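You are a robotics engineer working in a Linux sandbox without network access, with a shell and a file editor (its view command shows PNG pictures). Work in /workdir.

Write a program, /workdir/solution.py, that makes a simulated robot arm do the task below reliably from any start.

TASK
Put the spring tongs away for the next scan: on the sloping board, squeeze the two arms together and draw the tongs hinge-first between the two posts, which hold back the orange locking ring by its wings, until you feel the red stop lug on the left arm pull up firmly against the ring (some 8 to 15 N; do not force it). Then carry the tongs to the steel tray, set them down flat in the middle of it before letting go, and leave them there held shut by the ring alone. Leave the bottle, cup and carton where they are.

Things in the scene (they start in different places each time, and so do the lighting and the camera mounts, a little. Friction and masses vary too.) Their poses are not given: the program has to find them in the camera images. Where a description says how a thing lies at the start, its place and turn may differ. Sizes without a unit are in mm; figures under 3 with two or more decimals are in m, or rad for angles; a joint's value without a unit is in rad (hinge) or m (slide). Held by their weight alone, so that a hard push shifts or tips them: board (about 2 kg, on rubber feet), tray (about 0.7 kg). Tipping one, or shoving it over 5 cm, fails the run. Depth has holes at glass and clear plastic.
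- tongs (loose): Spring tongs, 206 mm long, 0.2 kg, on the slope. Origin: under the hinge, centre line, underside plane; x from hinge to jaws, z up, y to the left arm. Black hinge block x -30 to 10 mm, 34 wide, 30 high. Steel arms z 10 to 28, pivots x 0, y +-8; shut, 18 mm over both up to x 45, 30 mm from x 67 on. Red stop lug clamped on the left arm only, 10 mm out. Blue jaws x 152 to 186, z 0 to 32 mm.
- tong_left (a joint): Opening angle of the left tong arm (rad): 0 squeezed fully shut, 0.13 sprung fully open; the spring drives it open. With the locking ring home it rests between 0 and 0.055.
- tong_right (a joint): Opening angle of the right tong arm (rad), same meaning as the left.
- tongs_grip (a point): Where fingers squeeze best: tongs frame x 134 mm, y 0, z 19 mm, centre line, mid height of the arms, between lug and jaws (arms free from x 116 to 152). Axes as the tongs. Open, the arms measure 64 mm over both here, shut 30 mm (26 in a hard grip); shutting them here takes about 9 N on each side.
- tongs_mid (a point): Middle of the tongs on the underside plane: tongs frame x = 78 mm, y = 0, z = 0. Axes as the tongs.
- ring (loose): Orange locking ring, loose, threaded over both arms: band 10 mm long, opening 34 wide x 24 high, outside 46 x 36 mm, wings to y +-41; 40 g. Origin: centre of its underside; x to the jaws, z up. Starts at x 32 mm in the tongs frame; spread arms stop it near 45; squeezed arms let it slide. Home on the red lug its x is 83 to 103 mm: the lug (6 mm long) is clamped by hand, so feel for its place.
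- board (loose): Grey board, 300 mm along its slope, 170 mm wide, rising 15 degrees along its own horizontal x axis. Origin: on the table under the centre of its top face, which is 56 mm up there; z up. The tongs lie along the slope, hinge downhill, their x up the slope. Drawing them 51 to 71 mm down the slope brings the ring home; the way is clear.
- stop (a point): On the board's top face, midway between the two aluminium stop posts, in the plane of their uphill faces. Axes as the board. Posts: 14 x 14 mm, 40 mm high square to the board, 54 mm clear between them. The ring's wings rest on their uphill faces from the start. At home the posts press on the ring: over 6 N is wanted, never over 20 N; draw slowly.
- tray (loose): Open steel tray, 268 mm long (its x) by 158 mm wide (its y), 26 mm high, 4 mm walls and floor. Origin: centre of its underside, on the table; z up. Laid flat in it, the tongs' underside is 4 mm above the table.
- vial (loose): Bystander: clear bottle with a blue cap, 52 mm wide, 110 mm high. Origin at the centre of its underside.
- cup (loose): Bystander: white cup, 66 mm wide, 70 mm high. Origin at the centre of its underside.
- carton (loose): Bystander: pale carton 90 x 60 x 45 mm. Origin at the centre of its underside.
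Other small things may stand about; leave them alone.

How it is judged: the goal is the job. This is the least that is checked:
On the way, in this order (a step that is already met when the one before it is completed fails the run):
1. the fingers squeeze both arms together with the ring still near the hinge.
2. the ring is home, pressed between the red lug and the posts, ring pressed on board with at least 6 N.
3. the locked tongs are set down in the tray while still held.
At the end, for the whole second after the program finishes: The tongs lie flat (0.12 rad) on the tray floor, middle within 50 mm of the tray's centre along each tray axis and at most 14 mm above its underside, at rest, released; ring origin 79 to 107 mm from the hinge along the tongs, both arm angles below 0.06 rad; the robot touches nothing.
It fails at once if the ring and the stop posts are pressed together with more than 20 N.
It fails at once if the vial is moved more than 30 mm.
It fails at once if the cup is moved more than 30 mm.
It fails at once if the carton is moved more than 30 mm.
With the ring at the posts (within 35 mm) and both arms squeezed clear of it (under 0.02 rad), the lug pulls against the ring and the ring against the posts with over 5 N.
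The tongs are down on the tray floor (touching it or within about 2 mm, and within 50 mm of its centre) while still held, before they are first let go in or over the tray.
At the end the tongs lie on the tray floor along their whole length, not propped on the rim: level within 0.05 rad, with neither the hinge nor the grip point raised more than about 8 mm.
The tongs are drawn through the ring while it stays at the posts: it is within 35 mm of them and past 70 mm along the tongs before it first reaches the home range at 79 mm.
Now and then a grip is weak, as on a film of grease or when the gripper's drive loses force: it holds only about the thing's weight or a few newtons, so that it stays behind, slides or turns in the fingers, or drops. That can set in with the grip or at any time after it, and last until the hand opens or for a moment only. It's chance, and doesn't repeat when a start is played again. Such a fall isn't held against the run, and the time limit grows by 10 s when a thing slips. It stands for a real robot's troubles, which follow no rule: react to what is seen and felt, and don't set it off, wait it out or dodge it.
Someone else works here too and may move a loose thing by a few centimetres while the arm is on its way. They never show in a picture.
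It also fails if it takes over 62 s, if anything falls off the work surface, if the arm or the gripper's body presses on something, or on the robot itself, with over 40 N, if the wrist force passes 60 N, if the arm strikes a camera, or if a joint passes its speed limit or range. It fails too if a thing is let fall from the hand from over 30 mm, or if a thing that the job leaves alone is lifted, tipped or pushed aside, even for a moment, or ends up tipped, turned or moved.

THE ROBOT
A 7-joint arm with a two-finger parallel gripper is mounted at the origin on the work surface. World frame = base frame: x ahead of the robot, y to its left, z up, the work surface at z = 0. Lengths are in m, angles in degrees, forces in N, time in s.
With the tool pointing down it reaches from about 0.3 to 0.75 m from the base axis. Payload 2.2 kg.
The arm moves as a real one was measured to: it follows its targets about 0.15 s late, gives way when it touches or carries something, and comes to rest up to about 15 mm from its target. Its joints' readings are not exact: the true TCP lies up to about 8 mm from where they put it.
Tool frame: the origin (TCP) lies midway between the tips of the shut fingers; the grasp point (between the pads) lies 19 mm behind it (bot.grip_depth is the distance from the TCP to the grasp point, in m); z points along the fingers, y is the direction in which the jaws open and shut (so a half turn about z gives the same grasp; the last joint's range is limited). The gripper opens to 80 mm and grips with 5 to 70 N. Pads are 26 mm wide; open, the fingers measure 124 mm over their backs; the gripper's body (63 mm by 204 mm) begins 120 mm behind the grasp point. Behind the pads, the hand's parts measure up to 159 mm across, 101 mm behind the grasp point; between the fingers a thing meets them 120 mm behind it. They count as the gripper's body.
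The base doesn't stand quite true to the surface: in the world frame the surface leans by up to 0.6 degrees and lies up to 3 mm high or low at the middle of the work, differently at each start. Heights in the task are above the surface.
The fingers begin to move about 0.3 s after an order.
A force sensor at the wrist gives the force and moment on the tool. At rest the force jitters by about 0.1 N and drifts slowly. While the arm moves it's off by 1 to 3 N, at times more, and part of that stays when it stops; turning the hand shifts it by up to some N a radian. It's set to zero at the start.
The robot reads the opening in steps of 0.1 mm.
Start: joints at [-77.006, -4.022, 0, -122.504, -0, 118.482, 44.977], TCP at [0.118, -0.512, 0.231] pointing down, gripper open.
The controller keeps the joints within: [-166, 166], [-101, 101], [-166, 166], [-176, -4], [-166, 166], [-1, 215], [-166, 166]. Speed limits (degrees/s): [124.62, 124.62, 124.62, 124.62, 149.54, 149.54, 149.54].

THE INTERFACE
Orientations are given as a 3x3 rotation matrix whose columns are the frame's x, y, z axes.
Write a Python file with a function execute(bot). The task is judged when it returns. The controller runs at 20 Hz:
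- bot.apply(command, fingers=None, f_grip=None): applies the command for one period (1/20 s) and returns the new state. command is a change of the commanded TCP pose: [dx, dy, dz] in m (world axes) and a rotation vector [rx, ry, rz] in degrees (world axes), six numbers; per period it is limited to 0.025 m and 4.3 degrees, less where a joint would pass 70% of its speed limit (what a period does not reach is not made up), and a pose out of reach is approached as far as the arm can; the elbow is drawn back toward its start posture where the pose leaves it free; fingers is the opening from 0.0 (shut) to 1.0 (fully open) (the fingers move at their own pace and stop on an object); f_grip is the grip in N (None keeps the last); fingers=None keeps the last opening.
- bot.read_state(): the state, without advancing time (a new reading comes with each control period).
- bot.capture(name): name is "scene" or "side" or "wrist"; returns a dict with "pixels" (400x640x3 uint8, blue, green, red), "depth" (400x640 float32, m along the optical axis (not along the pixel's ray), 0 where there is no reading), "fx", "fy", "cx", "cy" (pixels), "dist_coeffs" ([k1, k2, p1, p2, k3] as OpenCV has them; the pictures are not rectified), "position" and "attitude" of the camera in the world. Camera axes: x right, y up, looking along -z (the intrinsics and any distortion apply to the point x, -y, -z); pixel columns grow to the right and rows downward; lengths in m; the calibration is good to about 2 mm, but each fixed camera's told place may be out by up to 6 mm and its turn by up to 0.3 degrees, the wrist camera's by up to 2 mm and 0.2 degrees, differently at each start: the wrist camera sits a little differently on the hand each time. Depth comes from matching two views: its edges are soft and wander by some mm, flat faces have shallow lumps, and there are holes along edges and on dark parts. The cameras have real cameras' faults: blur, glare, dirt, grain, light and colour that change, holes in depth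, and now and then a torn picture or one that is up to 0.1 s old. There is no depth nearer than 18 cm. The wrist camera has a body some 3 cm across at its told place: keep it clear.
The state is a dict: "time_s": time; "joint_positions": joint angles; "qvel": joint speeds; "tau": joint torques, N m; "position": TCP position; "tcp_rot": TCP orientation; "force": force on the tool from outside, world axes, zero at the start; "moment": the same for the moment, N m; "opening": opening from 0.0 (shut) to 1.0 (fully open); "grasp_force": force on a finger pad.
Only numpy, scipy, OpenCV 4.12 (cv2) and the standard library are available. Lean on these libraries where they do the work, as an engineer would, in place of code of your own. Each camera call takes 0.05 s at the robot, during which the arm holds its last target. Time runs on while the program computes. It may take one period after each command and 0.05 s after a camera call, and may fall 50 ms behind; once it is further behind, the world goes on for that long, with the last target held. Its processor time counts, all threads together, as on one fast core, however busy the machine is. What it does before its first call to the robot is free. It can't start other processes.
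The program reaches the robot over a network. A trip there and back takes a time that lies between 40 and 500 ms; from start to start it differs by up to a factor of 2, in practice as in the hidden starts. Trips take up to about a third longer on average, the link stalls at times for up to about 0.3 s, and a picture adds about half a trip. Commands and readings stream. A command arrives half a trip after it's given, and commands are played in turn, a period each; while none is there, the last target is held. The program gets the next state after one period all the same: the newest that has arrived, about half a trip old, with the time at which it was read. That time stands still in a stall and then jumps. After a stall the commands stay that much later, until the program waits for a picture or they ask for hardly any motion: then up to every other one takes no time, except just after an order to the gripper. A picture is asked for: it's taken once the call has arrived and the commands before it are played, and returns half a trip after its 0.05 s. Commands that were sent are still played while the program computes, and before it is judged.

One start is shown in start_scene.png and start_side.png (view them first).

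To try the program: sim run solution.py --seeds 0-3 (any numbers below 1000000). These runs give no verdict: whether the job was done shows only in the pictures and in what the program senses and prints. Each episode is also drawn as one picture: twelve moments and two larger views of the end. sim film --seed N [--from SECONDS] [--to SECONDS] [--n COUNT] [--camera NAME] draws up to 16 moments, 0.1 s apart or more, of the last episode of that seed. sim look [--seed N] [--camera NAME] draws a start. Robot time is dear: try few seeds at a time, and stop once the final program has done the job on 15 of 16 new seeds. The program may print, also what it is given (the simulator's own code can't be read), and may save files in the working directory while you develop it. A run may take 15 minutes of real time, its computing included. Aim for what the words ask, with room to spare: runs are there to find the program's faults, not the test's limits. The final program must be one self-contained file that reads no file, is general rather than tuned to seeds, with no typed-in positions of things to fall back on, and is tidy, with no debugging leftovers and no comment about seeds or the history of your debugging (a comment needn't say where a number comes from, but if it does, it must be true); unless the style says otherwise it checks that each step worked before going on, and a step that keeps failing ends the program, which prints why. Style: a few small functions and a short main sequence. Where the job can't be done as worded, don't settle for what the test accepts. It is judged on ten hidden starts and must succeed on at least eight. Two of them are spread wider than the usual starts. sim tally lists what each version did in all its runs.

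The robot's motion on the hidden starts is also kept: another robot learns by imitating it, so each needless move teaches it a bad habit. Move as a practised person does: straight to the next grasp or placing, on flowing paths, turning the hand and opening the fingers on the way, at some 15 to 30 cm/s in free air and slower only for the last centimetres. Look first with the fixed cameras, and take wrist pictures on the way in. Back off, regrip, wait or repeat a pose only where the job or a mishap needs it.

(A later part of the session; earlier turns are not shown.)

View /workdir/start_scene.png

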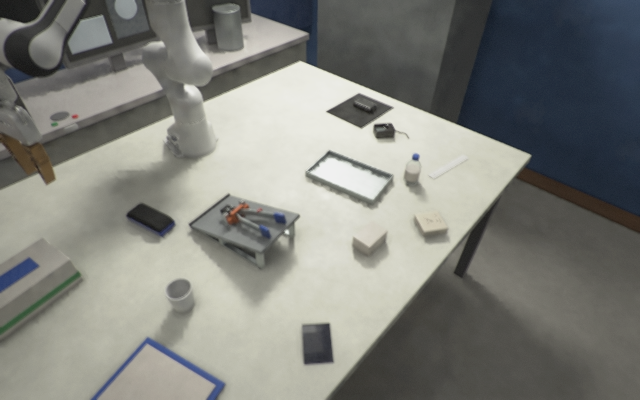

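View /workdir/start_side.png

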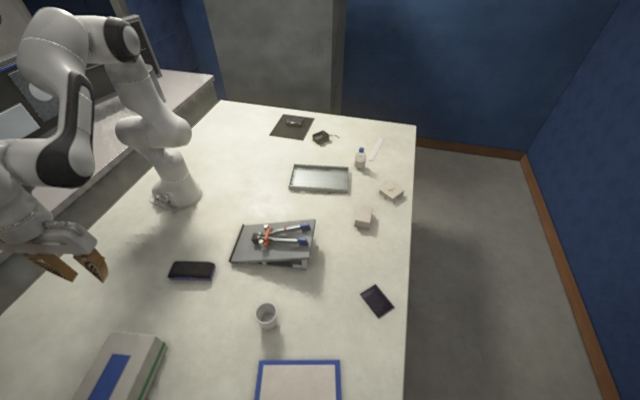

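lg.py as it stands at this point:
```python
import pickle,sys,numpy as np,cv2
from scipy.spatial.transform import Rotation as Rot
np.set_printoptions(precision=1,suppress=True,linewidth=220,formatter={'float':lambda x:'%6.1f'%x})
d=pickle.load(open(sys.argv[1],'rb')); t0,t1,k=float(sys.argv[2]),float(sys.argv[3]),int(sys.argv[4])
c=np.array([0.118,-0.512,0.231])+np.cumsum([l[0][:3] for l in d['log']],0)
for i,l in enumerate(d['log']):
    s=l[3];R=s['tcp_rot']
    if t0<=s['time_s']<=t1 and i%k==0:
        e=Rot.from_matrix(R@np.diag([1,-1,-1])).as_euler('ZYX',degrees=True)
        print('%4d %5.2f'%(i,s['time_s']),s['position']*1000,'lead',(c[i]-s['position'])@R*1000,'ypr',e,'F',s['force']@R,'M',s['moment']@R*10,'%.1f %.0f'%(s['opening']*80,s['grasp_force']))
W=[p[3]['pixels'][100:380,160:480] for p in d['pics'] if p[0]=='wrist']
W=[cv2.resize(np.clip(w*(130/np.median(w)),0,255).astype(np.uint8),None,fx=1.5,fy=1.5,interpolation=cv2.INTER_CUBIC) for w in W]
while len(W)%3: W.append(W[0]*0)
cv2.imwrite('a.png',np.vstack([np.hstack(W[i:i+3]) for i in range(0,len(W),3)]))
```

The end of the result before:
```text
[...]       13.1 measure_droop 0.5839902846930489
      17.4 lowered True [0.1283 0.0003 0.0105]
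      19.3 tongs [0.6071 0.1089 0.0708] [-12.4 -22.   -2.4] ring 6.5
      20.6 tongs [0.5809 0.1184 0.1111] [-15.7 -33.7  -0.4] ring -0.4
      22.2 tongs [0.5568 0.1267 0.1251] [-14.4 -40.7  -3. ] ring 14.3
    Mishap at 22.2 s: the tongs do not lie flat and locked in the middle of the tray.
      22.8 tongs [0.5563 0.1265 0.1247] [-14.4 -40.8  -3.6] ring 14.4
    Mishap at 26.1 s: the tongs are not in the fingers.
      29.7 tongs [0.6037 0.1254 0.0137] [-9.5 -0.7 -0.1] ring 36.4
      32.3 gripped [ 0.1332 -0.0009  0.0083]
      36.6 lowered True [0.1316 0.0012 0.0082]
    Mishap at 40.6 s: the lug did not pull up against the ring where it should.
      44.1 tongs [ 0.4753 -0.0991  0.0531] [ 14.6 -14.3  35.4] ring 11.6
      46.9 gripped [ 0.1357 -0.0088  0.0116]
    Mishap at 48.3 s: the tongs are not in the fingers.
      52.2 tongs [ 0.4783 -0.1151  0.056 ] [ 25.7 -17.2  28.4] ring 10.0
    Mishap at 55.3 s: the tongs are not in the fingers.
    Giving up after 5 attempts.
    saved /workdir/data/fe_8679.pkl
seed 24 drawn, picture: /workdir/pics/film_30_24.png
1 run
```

```bash
cd /workdir; python3 lg.py data/fd_5545.pkl 14 21 4; cp a.png b.png; python3 lg.py data/fe_8679.pkl 13 19 4; python3 lg.py data/fe_8679.pkl 32 42 4; sim film --seed 24 --from 10 --to 44 --n 16 --camera side
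```

View /workdir/b.png

View /workdir/a.png

```text
 264 14.10 [ 532.3   -9.6  143.3] lead [ -18.6   43.1   16.9] ypr [ -12.0    1.7   -0.8] F [  -3.4   -1.8    3.3] M [  -1.3    2.3   -1.2] 24.2 40
 268 14.30 [ 509.9  -44.0  137.3] lead [  -4.2    6.2   20.6] ypr [ -11.7    1.4   -0.4] F [  -3.0   -1.0    1.9] M [  -3.1    1.7   -1.2] 24.2 40
 272 14.50 [ 499.4  -52.7  121.0] lead [   4.0   -4.4    5.0] ypr [ -11.3    1.0   -0.3] F [  -3.3   -1.6    3.0] M [  -1.4    1.3   -1.1] 24.2 40
 276 15.01 [ 500.7  -52.0  116.0] lead [   2.6   -3.4   -0.0] ypr [ -11.1    0.5   -0.2] F [  -2.2   -1.7   -0.5] M [  -1.3    0.1   -1.0] 24.2 40
 280 15.21 [ 500.7  -52.0  116.0] lead [  -0.6   -4.9   -3.5] ypr [ -11.1    0.5   -0.2] F [  -1.9   -1.6   -0.7] M [  -1.6    0.1   -1.1] 24.2 40
 284 15.40 [ 500.9  -50.9  116.1] lead [  -6.9   -6.9  -10.4] ypr [ -10.7    0.5   -0.2] F [  -2.7   -1.5   -1.1] M [  -2.2    0.4   -1.3] 24.2 40
 288 15.62 [ 499.4  -46.8  118.8] lead [ -10.9   -5.6  -14.7] ypr [  -9.1    0.3   -0.1] F [  -3.5   -1.2    1.7] M [  -3.9   -0.6   -2.1] 24.2 40
 292 15.82 [ 495.1  -42.8  124.9] lead [  -7.8   -3.3  -10.4] ypr [  -8.0   -0.2    0.1] F [  -3.6   -2.6    2.5] M [  -0.9    1.0   -1.3] 24.2 40
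 296 16.00 [ 491.5  -40.7  129.5] lead [   0.5   -2.6    1.6] ypr [  -7.3   -0.6    0.2] F [  -3.5   -2.2    2.6] M [  -0.9    1.0   -1.1] 24.2 40
 300 16.22 [ 489.3  -41.3  126.8] lead [   9.5   -3.9    6.8] ypr [  -6.7   -0.3    0.2] F [  -2.8   -2.2    2.2] M [  -1.3    1.6   -1.1] 24.2 40
 304 16.41 [ 490.4  -40.3  119.2] lead [  16.5   -2.8    7.3] ypr [  -6.1   -0.0    0.1] F [  -3.1   -2.1    0.6] M [  -0.9    0.6   -1.2] 24.2 40
 308 16.61 [ 495.8  -40.5  113.1] lead [  16.4   -2.5   10.0] ypr [  -6.3    0.1    0.2] F [  -3.9   -2.6   -0.7] M [   0.6   -4.6   -0.6] 24.2 40
 312 16.82 [ 502.5  -40.5  104.9] lead [  15.0   -1.9   10.7] ypr [  -6.4    0.2    0.2] F [  -2.4   -2.6   -1.9] M [   1.5   -4.5   -0.3] 24.0 40
 316 17.01 [ 508.2  -40.8   97.1] lead [  13.6   -1.6   11.9] ypr [  -6.5    0.2    0.2] F [  -2.8   -2.9   -2.2] M [   2.3   -3.7   -0.0] 24.0 40
 320 17.21 [ 513.7  -41.2   88.4] lead [  10.7   -1.4   12.9] ypr [  -6.5    0.1    0.3] F [  -2.2   -2.8   -2.5] M [   2.7   -1.5    0.4] 24.0 40
 324 17.41 [ 518.5  -41.6   79.6] lead [   8.6   -1.2   13.7] ypr [  -6.4   -0.2    0.3] F [  -0.8   -2.7   -3.0] M [   3.0    1.1    0.6] 24.2 40
 328 17.62 [ 522.9  -42.0   70.1] lead [   5.6   -1.1   13.9] ypr [  -6.4   -0.4    0.3] F [  -0.3   -3.1   -3.3] M [   3.1    3.0    0.8] 24.2 40
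 332 17.81 [ 525.9  -42.4   61.0] lead [   2.7   -1.0   14.7] ypr [  -6.4   -0.5    0.3] F [  -0.2   -3.2   -3.2] M [   3.2    4.4    0.7] 24.2 40
 336 17.86 [ 526.3  -42.5   58.5] lead [   2.9   -1.0   22.2] ypr [  -6.4   -0.5    0.3] F [  -0.6   -3.3   -2.4] M [   2.8    4.0    0.5] 24.2 40
 340 18.20 [ 525.8  -43.1   43.9] lead [   5.1   -1.8   16.6] ypr [  -6.2   -0.1    0.2] F [  -0.4   -3.2   -1.7] M [   1.8    2.8    0.4] 24.2 40
 344 18.40 [ 526.5  -43.1   38.0] lead [   4.5   -1.7   15.8] ypr [  -6.2   -0.2    0.2] F [  -0.9   -3.0   -2.5] M [   1.6    2.8    0.0] 24.2 40
 348 18.61 [ 526.4  -43.3   27.2] lead [   4.6   -1.9    9.4] ypr [  -6.2   -0.0    0.2] F [  -0.9   -2.7   -1.4] M [   1.3    1.4   -0.0] 24.2 40
 352 18.81 [ 526.9  -43.3   24.5] lead [   4.1   -1.9   11.1] ypr [  -6.2   -0.0    0.2] F [  -4.2   -2.4   -6.6] M [   0.4   -8.1   -0.2] 24.2 40
 356 19.02 [ 526.9  -43.3   24.4] lead [   4.1   -1.8   15.4] ypr [  -6.2   -0.0    0.2] F [  -5.3   -2.7  -11.0] M [   0.1  -11.4   -0.2] 24.2 40
 360 19.21 [ 526.8  -43.3   24.3] lead [   4.2   -1.8   19.7] ypr [  -6.2   -0.0    0.2] F [  -6.4   -2.3  -15.2] M [  -0.3  -14.6   -0.2] 24.2 40
 364 19.39 [ 526.8  -43.3   24.2] lead [   4.2   -1.9   20.7] ypr [  -6.2    0.0    0.3] F [  -7.3   -2.5  -19.2] M [  -0.5  -17.7   -0.2] 24.2 40
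 368 19.61 [ 526.7  -43.3   24.1] lead [   3.3   -2.9    3.9] ypr [  -6.2    0.0    0.3] F [  -8.4   -2.0  -23.6] M [  -0.8  -21.0   -0.4] 24.2 40
 372 19.81 [ 526.8  -43.3   24.2] lead [   3.0   -3.1    0.1] ypr [  -6.2    0.0    0.3] F [  -6.9   -2.0  -16.8] M [  -1.6  -15.9   -0.4] 24.2 40
 376 20.01 [ 527.1  -41.6   24.2] lead [   2.9   -1.4    0.0] ypr [  -6.0   -0.0    0.4] F [  -3.9   -3.2   -2.3] M [   2.6   -4.2   -1.4] 39.9 6
 380 20.20 [ 527.0  -41.1   24.1] lead [   3.0   -0.9   -0.1] ypr [  -6.0   -0.0    0.5] F [  -4.6   -3.2   -1.4] M [   2.0   -3.5   -1.9] 57.9 3
 384 20.42 [ 527.0  -41.1   24.1] lead [   3.0   -1.0   -7.5] ypr [  -6.0   -0.0    0.5] F [  -4.4   -3.2   -1.0] M [   2.0   -3.5   -1.8] 60.1 3
 388 20.61 [ 527.2  -41.2   24.4] lead [   2.8   -1.2  -33.6] ypr [  -6.0   -0.0    0.5] F [  -4.5   -2.1    0.9] M [  -1.4   -4.1   -1.7] 60.1 4
 392 20.81 [ 533.9  -43.3   37.8] lead [  -3.1   -2.6  -45.2] ypr [  -6.2   -1.3    0.6] F [  -3.5   -2.0    1.8] M [  -1.5   -2.3   -1.1] 60.1 4
 240 13.11 [ 647.3  121.5  108.5] lead [   2.7   -0.4   -5.1] ypr [ -13.1   -0.6   -0.2] F [  -0.6    1.3    0.8] M [  -0.8   -2.2   -0.6] 29.6 10
 244 13.30 [ 647.4  121.6  108.5] lead [   0.0    1.2   -5.4] ypr [ -13.0   -0.6   -0.3] F [  -0.3    1.5    0.7] M [  -0.7   -2.9   -0.5] 29.6 10
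 248 13.49 [ 647.5  120.8  108.4] lead [  -8.5    5.1   -6.5] ypr [ -13.1   -0.7   -0.4] F [  -0.5    1.2    1.1] M [  -0.3   -3.0   -0.3] 29.6 10
 252 13.70 [ 646.8  119.1  108.2] lead [ -16.8    8.1   -7.7] ypr [ -13.1   -0.7   -0.6] F [   1.9    0.7    0.5] M [   1.0    3.5   -0.0] 29.4 10
 256 13.90 [ 639.3  115.2  109.8] lead [ -19.6    6.2   -7.0] ypr [ -13.3   -0.4   -0.9] F [   1.4    0.6   -0.4] M [   0.9    3.0    0.2] 29.0 10
 260 14.10 [ 629.5  112.2  112.5] lead [ -19.5    5.3   -5.2] ypr [ -13.4   -0.3   -1.1] F [   4.0    0.6   -1.2] M [   1.1   11.5    0.3] 28.9 10
 264 14.30 [ 625.1  108.4  116.9] lead [ -22.2    2.2    0.8] ypr [ -13.0   -0.8   -0.9] F [   7.0    0.1   -2.1] M [   0.3   19.0    0.3] 28.5 10
 268 14.50 [ 619.8  106.9  117.8] lead [ -14.3   -2.8   10.1] ypr [ -12.3   -1.1   -0.5] F [   6.7    0.9   -2.3] M [   0.2   18.9    0.4] 28.3 10
 272 14.70 [ 617.8  107.3  113.5] lead [ -11.5   -1.8   14.6] ypr [ -12.1   -1.1   -0.3] F [   7.3    0.5   -3.0] M [   0.0   20.1    0.5] 28.3 10
 276 14.90 [ 619.2  105.4  106.2] lead [ -15.1   -1.7   16.4] ypr [ -11.9   -1.1   -0.3] F [   8.6    1.0   -3.6] M [  -0.6   21.0   -0.1] 28.3 10
 280 15.11 [ 616.8  104.5   95.1] lead [ -10.2   -3.0   14.8] ypr [ -11.6   -0.5   -0.3] F [   7.6    0.7   -2.9] M [  -0.3   18.5   -0.2] 28.2 10
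 284 15.30 [ 616.3  104.3   85.5] lead [  -6.2   -3.5   14.9] ypr [ -11.4   -0.2   -0.3] F [   6.9    1.2   -2.4] M [  -0.4   17.3   -0.4] 28.3 10
 288 15.50 [ 618.3  103.5   75.3] lead [  -5.8   -4.0   14.4] ypr [ -11.4   -0.3   -0.2] F [   7.1    0.7   -1.7] M [  -0.4   17.3   -0.3] 28.3 10
 292 15.70 [ 619.1  103.1   64.6] lead [  -4.6   -4.2   13.5] ypr [ -11.4   -0.3   -0.2] F [   6.5    1.0   -0.8] M [  -0.3   16.3   -0.4] 28.3 10
 296 15.89 [ 619.6  102.8   54.7] lead [  -3.5   -4.6   13.6] ypr [ -11.3   -0.2   -0.2] F [   6.2    1.2   -0.9] M [  -0.3   15.6   -0.3] 28.3 10
 300 16.10 [ 620.2  102.7   44.1] lead [  -1.8   -4.9   12.6] ypr [ -11.3   -0.1   -0.2] F [   5.9    1.7   -1.0] M [  -0.3   14.9   -0.4] 28.3 10
 304 16.28 [ 621.1  102.7   34.7] lead [  -1.3   -4.9    9.3] ypr [ -11.3    0.0   -0.2] F [   5.7    0.9    0.2] M [  -0.5   13.2   -0.4] 28.3 10
 308 16.50 [ 621.6  102.8   25.9] lead [  -0.7   -4.9    4.9] ypr [ -11.3    0.3   -0.2] F [   5.0    1.5   -0.1] M [  -0.7   10.9   -0.7] 28.3 10
 312 16.70 [ 621.8  103.1   22.0] lead [   0.4   -4.8    5.4] ypr [ -11.2    0.4   -0.3] F [   3.7    1.4   -0.5] M [  -0.9    9.6   -0.8] 28.3 10
 316 16.90 [ 622.1  103.2   18.6] lead [   1.2   -4.8    6.3] ypr [ -11.2    0.5   -0.3] F [  -1.0    2.9   -6.4] M [  -6.6   -6.1   -0.9] 28.3 10
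 320 17.10 [ 622.1  103.2   18.5] lead [   2.2   -5.0   10.7] ypr [ -11.2    0.5   -0.3] F [  -1.0    2.3   -8.2] M [  -5.8   -5.7   -0.8] 28.3 10
 324 17.29 [ 622.0  103.2   18.3] lead [   3.4   -5.2   14.8] ypr [ -11.2    0.5   -0.3] F [  -1.3    2.7  -11.6] M [  -5.5   -6.2   -0.9] 28.3 10
 328 17.50 [ 621.9  103.2   17.9] lead [   4.0   -5.1   15.5] ypr [ -11.2    0.5   -0.3] F [  -0.6    2.8  -15.9] M [  -5.5   -4.8   -1.8] 25.0 30
 332 17.70 [ 622.1  103.1   17.9] lead [   2.7   -1.6   -0.9] ypr [ -11.2    0.5   -0.3] F [  -3.0    2.7  -15.8] M [  -6.1  -11.6   -1.2] 22.9 40
 336 17.90 [ 622.9  103.6   18.6] lead [   1.6    0.1   -4.7] ypr [ -11.1    0.3   -0.4] F [  -0.7    1.7   -2.8] M [  -2.0   -4.5   -0.9] 30.8 6
 340 18.10 [ 623.4  101.3   18.7] lead [   0.7   -2.0   -4.7] ypr [ -11.1    0.2   -0.7] F [  -0.7    2.0   -1.5] M [  -2.8   -4.1    0.0] 50.1 4
 344 18.30 [ 623.5  101.1   18.7] lead [   0.6   -2.2   -6.3] ypr [ -11.1    0.2   -0.7] F [  -0.3    1.4   -1.0] M [  -2.3   -2.9   -0.1] 59.8 3
 348 18.50 [ 623.8  101.4   19.0] lead [   0.5   -1.7  -23.1] ypr [ -11.1    0.2   -0.7] F [  -0.3    0.9    0.8] M [  -0.5   -3.5   -0.4] 60.1 4
 352 18.70 [ 628.9  103.1   27.2] lead [  -3.5    0.8  -44.7] ypr [ -11.0   -0.5   -0.5] F [   0.2    0.8    2.3] M [  -0.7   -2.7   -0.8] 60.1 4
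 356 18.90 [ 633.1  103.2   58.5] lead [  -7.5    1.5  -28.6] ypr [ -11.1   -0.9   -0.5] F [   0.1    1.0    1.3] M [  -0.0   -1.6   -0.3] 60.1 4
 580 32.14 [ 604.0  124.6   16.1] lead [   7.6   -7.1    9.2] ypr [  -9.9   -0.4   -0.6] F [   1.0    1.2   -0.6] M [  -1.7    1.3    0.4] 38.1 7
 584 32.34 [ 604.2  124.4   16.0] lead [   7.4   -7.2    9.5] ypr [  -9.7   -0.4   -0.5] F [  -0.8    2.1   -3.9] M [  -4.6   -4.0   -0.6] 24.6 40
 588 32.54 [ 604.2  124.4   16.0] lead [   6.5   -6.6    8.1] ypr [  -9.7   -0.4   -0.5] F [  -0.9    2.4   -5.0] M [  -4.8   -4.4   -0.3] 24.6 40
 592 32.74 [ 604.2  124.4   16.0] lead [   3.5   -5.0   -1.0] ypr [  -9.7   -0.4   -0.5] F [  -1.0    2.2   -4.8] M [  -4.4   -4.5   -0.5] 24.6 40
 596 32.95 [ 604.9  124.9   16.9] lead [   1.2   -3.6  -16.7] ypr [  -9.7   -0.4   -0.5] F [  -0.5    1.2    1.9] M [  -1.5   -1.4   -0.8] 24.5 40
 600 33.14 [ 608.2  125.7   28.1] lead [  -2.1   -2.3  -24.8] ypr [  -9.8   -0.0   -0.4] F [   0.4    0.5    3.7] M [  -0.3    2.4   -0.3] 24.5 40
 604 33.34 [ 609.1  125.6   49.5] lead [  -3.4   -2.3  -29.7] ypr [  -9.9    0.5   -0.4] F [   0.7    0.5    2.8] M [  -0.4    2.3   -0.3] 24.5 40
 608 33.54 [ 609.1  125.5   74.3] lead [  -3.8   -0.9  -37.0] ypr [  -9.9    0.9   -0.4] F [   0.9    0.8    2.7] M [  -0.5    2.3   -0.3] 24.5 40
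 612 33.73 [ 609.8  125.0  103.9] lead [  -5.6   15.8  -31.1] ypr [  -9.9    0.9   -0.4] F [  -0.2    1.0    2.3] M [   0.2    2.5   -0.2] 24.5 40
 616 33.93 [ 609.3  113.7  134.8] lead [  -9.7   47.1   -8.8] ypr [  -9.4    0.3   -0.6] F [   1.6   -0.9    1.4] M [   1.7    2.0    0.0] 24.5 40
 620 34.14 [ 596.7   72.3  145.5] lead [  -9.3   55.4   -1.4] ypr [  -7.8   -0.1   -1.1] F [   0.4   -0.5    1.9] M [   0.8    1.0   -0.1] 24.5 40
 624 34.33 [ 583.5   21.5  147.4] lead [ -10.2   54.5   -3.6] ypr [  -5.6   -2.4   -1.0] F [   1.0    1.3    2.8] M [  -0.6    0.8   -0.2] 24.5 40
 628 34.53 [ 567.9  -32.1  150.8] lead [  -8.3   43.6   -1.4] ypr [  -2.7   -6.1   -1.0] F [  -0.1    1.3    1.8] M [  -0.2   -1.4   -0.3] 24.5 40
 632 34.75 [ 552.4  -81.3  152.8] lead [  -0.6   13.6    4.9] ypr [   0.0   -9.7   -1.0] F [  -0.5    1.1    2.0] M [  -1.9   -3.5   -0.4] 24.5 40
 636 34.94 [ 544.3 -101.5  149.8] lead [   7.1   -4.3    5.1] ypr [   1.7  -11.6   -1.0] F [  -0.6    1.9    2.8] M [  -2.0   -4.8   -0.5] 24.5 40
 640 35.15 [ 543.9 -101.8  147.2] lead [   8.1   -4.5    3.0] ypr [   2.3  -12.2   -1.0] F [  -0.4    0.2    2.8] M [  -0.2   -4.5   -0.5] 24.5 40
 644 35.35 [ 544.7 -101.0  147.6] lead [  12.0   -4.4   13.3] ypr [   2.4  -12.3   -1.0] F [  -0.3    0.9    3.0] M [  -0.3   -4.4   -0.5] 24.5 40
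 648 35.53 [ 547.8  -98.6  144.7] lead [  12.0   -1.6   28.6] ypr [   2.5  -13.8   -0.6] F [   0.1    2.0    1.4] M [  -0.4   -4.7   -0.5] 24.5 40
 652 35.74 [ 551.3  -97.1  127.7] lead [  13.3    1.7   28.3] ypr [   2.8  -15.4   -0.3] F [  -0.1    1.2    1.7] M [  -0.3   -6.4   -0.5] 24.5 40
 656 35.94 [ 554.8  -98.6  109.2] lead [  17.3    0.4   16.9] ypr [   2.7  -15.5   -0.4] F [  -0.8    0.8    2.6] M [  -0.4   -6.2   -0.4] 24.5 40
 660 36.14 [ 560.4  -99.1  100.6] lead [  15.0   -0.3   11.8] ypr [   2.7  -15.7   -0.5] F [   0.3    0.7    2.7] M [  -0.3   -5.9   -0.4] 24.5 40
 664 36.33 [ 563.2  -99.2   98.6] lead [  11.8   -0.4   13.2] ypr [   2.7  -15.7   -0.4] F [  -0.6    1.4    1.1] M [  -0.3   -7.8   -0.5] 24.5 41
 668 36.53 [ 563.6  -99.4   96.5] lead [  12.0   -0.5   15.5] ypr [   2.7  -15.7   -0.4] F [  -0.1    1.1   -0.7] M [  -0.7   -7.9   -0.6] 24.5 41
 672 36.75 [ 564.6  -99.6   93.5] lead [  10.8   -0.7   -0.1] ypr [   2.7  -15.7   -0.4] F [   0.1    1.5   -1.8] M [  -0.9   -9.2   -0.8] 24.5 40
 676 36.90 [ 565.8 -100.4   94.0] lead [   2.5   -1.7    0.6] ypr [   2.7  -15.9   -0.4] F [  -1.9    1.9   -0.5] M [  -2.8  -13.2   -1.7] 24.5 40
 680 37.14 [ 566.4 -102.1   97.2] lead [  -6.6   -3.8    3.0] ypr [   2.5  -16.2   -0.5] F [   1.2    2.0    1.2] M [  -1.9   -4.9   -0.9] 24.5 41
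 684 37.33 [ 559.9 -101.5   92.4] lead [  -6.1   -2.8   -1.3] ypr [   2.4  -15.6   -0.3] F [  -0.3    0.8    2.5] M [  -0.2   -6.2   -0.4] 24.5 41
 688 37.54 [ 551.9 -101.4   90.5] lead [  -5.5   -2.4   -2.8] ypr [   2.4  -15.1   -0.2] F [  -0.2    0.7    2.5] M [  -0.3   -5.5   -0.4] 24.5 41
 692 37.75 [ 542.8 -101.9   91.0] lead [  -4.8   -2.5    0.4] ypr [   2.4  -15.0   -0.1] F [  -0.3    0.9    2.8] M [  -0.4   -5.6   -0.4] 24.5 41
 696 37.95 [ 534.3 -101.9   89.5] lead [  -4.3   -2.1    1.6] ypr [   2.5  -14.9   -0.2] F [   0.1    1.1    2.2] M [  -0.3   -5.2   -0.4] 24.5 41
 700 38.14 [ 526.7 -102.3   86.3] lead [  -4.0   -2.2    0.4] ypr [   2.6  -14.9   -0.3] F [  -0.4    1.5    2.2] M [  -0.3   -5.6   -0.5] 24.5 41
 704 38.34 [ 519.2 -102.6   84.0] lead [  -4.1   -2.2   -0.2] ypr [   2.6  -15.0   -0.3] F [   0.1    1.2    2.4] M [  -0.3   -5.4   -0.5] 24.5 41
 708 38.54 [ 511.5 -102.8   82.6] lead [  -4.3   -2.0    0.4] ypr [   2.6  -15.0   -0.2] F [  -0.4    1.3    2.4] M [  -0.4   -5.5   -0.5] 24.5 41
 712 38.75 [ 503.3 -102.9   80.8] lead [  -2.1   -1.8    0.9] ypr [   2.6  -15.0   -0.2] F [  -0.3    1.0    2.2] M [  -0.4   -5.5   -0.4] 24.5 41
 716 38.93 [ 496.7 -102.9   78.9] lead [   1.0   -1.5    0.8] ypr [   2.6  -15.0   -0.2] F [  -0.3    1.0    2.3] M [  -0.3   -5.8   -0.4] 24.5 41
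 720 39.13 [ 492.6 -102.8   78.2] lead [   1.7   -1.3    1.2] ypr [   2.6  -15.1   -0.2] F [  -0.2    1.1    2.4] M [  -0.3   -5.6   -0.4] 24.5 41
 724 39.33 [ 489.3 -102.8   77.4] lead [   1.5   -1.1    1.3] ypr [   2.6  -15.1   -0.2] F [  -0.1    1.0    2.5] M [  -0.3   -5.6   -0.4] 24.5 41
 728 39.52 [ 486.0 -102.9   76.3] lead [   1.4   -1.0    1.2] ypr [   2.6  -15.1   -0.2] F [  -0.4    1.3    2.4] M [  -0.3   -5.5   -0.4] 24.5 41
 732 39.74 [ 482.3 -102.9   75.4] lead [   1.6   -0.7    1.2] ypr [   2.6  -15.1   -0.2] F [  -0.2    0.6    2.5] M [  -0.4   -5.6   -0.4] 24.5 41
 736 39.94 [ 478.9 -102.9   74.4] lead [   1.6   -0.4    1.2] ypr [   2.6  -15.1   -0.2] F [   0.2    1.1    2.7] M [  -0.3   -5.4   -0.4] 24.5 41
 740 40.15 [ 475.3 -103.0   73.5] lead [   1.7   -0.2    1.2] ypr [   2.6  -15.1   -0.2] F [  -0.3    1.0    2.6] M [  -0.4   -5.5   -0.4] 24.5 41
 744 40.34 [ 472.0 -103.1   72.6] lead [   1.5    0.1    1.2] ypr [   2.6  -15.1   -0.2] F [  -0.4    1.0    2.5] M [  -0.3   -5.5   -0.4] 24.5 41
 748 40.54 [ 468.6 -103.1   71.7] lead [   1.4    0.4    1.2] ypr [   2.6  -15.1   -0.3] F [  -0.3    0.8    2.6] M [  -0.3   -5.6   -0.4] 24.5 41
 752 40.74 [ 465.2 -103.2   70.7] lead [   7.4   -2.0    2.6] ypr [   2.7  -15.1   -0.3] F [  -0.3    1.4    2.6] M [  -0.4   -5.6   -0.5] 24.5 41
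 756 40.95 [ 463.3 -103.3   70.4] lead [  12.4   -4.6    4.1] ypr [   2.6  -15.2   -0.2] F [  -0.4    1.1    2.7] M [  -0.6   -5.6   -0.4] 24.5 41
 760 41.13 [ 464.1 -101.2   70.6] lead [  11.6   -2.4    4.1] ypr [   3.0  -15.5    0.2] F [  -0.4    1.2    2.2] M [  -1.5   -7.4   -1.0] 33.8 8
 764 41.34 [ 464.3 -107.7   71.5] lead [  11.4   -9.0    5.1] ypr [   2.6  -15.8   -0.0] F [  -2.7   10.2    2.5] M [ -28.9  -16.0    0.4] 54.1 9
 768 41.55 [ 464.5 -116.0   72.8] lead [  11.0  -17.4    6.3] ypr [   2.3  -16.2   -0.4] F [  -2.6   13.8    1.5] M [ -36.2  -14.0   -0.6] 74.6 5
 772 41.74 [ 464.8 -117.7   73.2] lead [  10.8  -19.1    2.7] ypr [   2.4  -16.4   -0.6] F [  -4.2   15.4    2.0] M [ -42.6  -19.0   -1.6] 79.7 6
 776 41.94 [ 464.8 -117.8   73.2] lead [  11.3  -19.0  -19.4] ypr [   2.5  -16.4   -0.6] F [  -3.6   14.7    2.2] M [ -41.2  -18.4   -1.5] 79.8 6
picture: /workdir/pics/part_0_24.png
```

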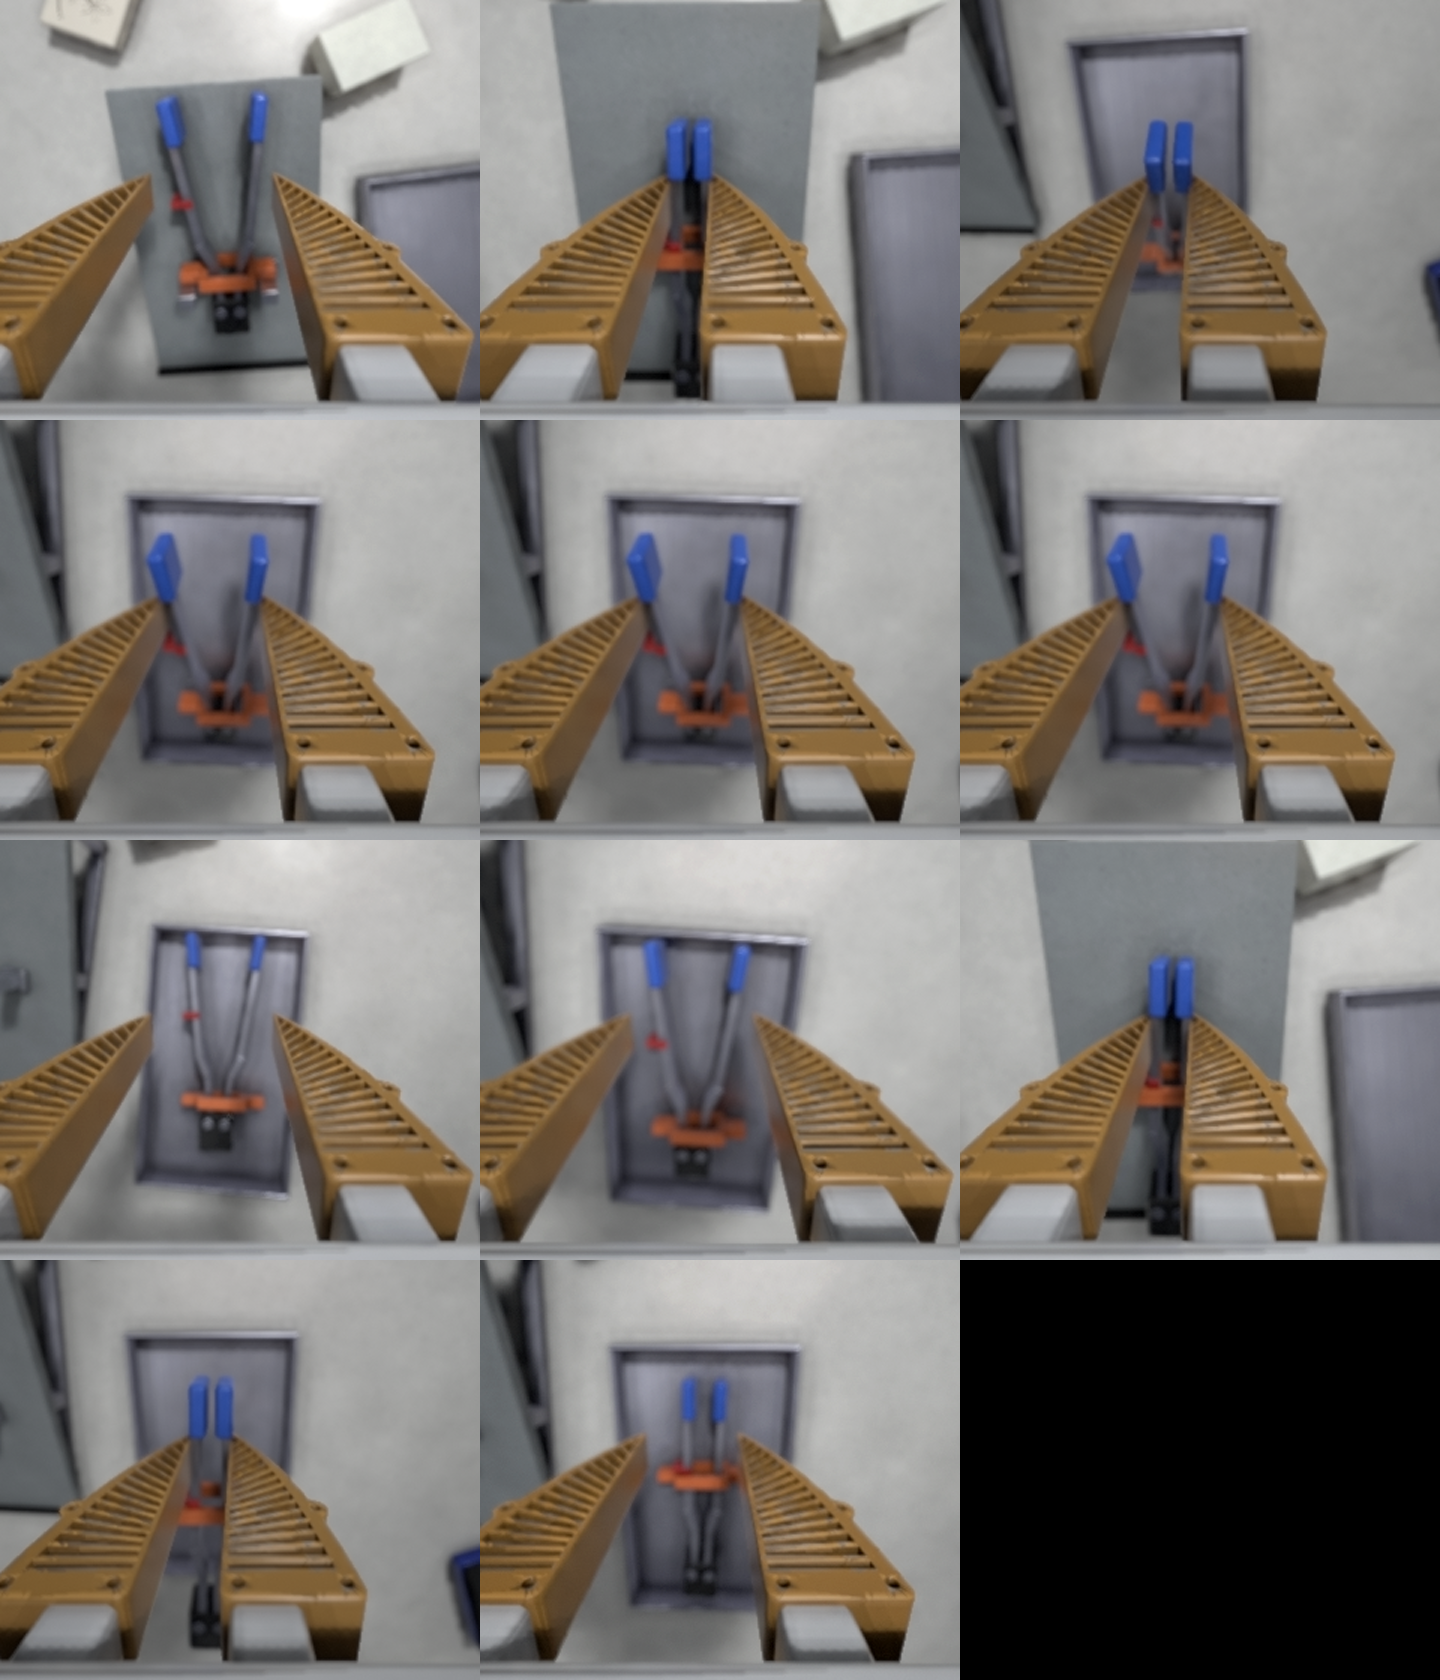

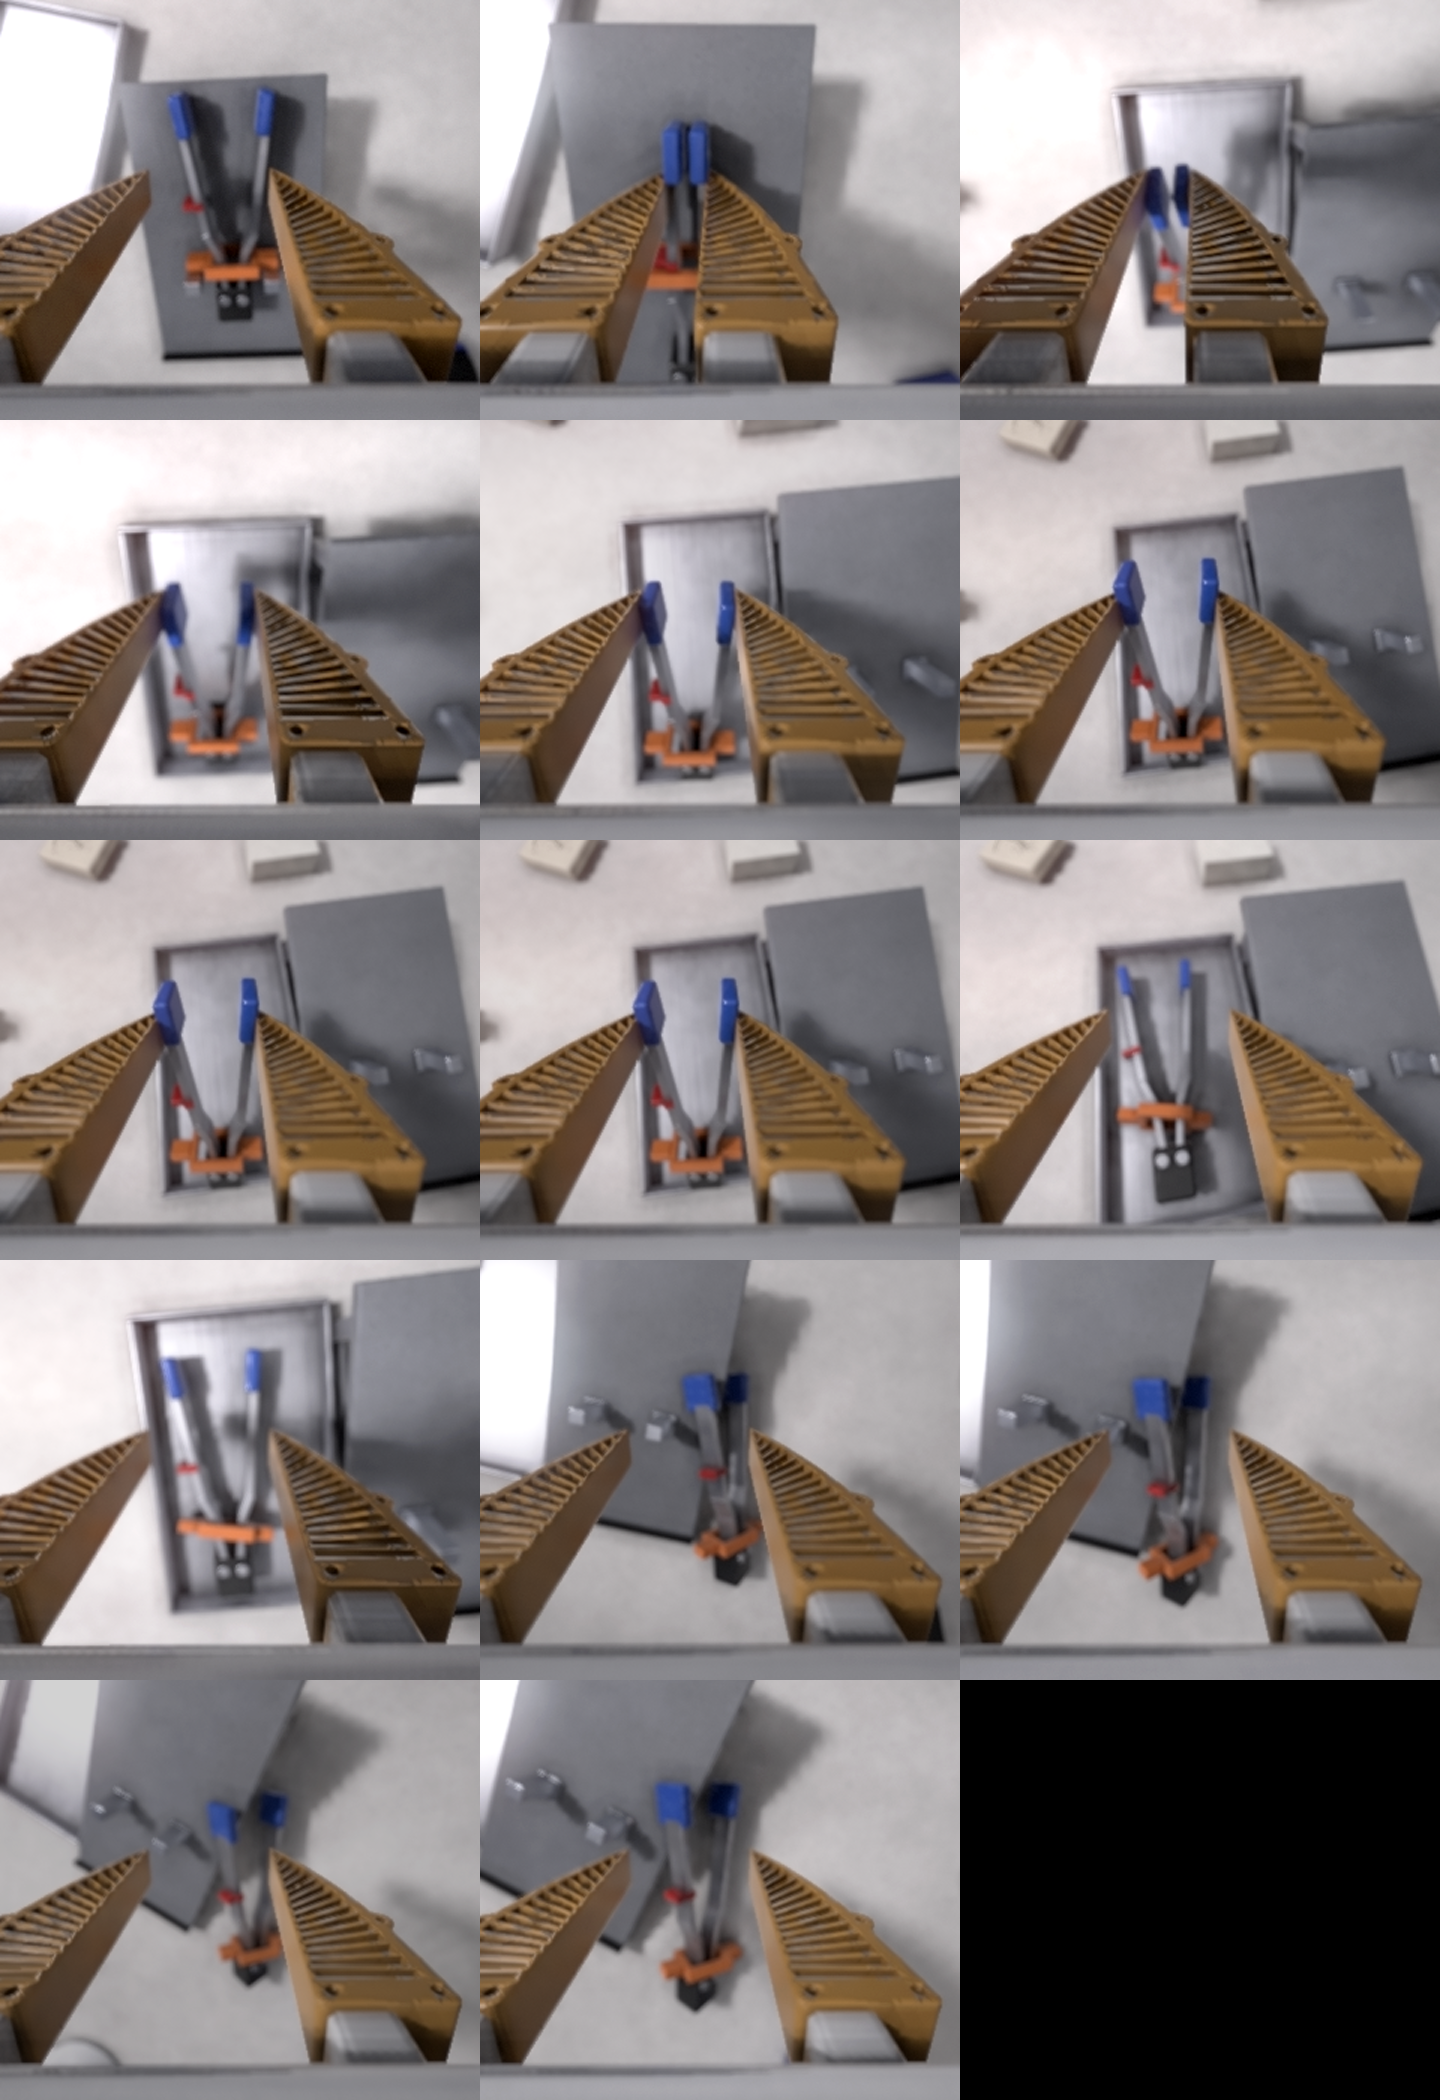

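View /workdir/pics/part_0_24.png

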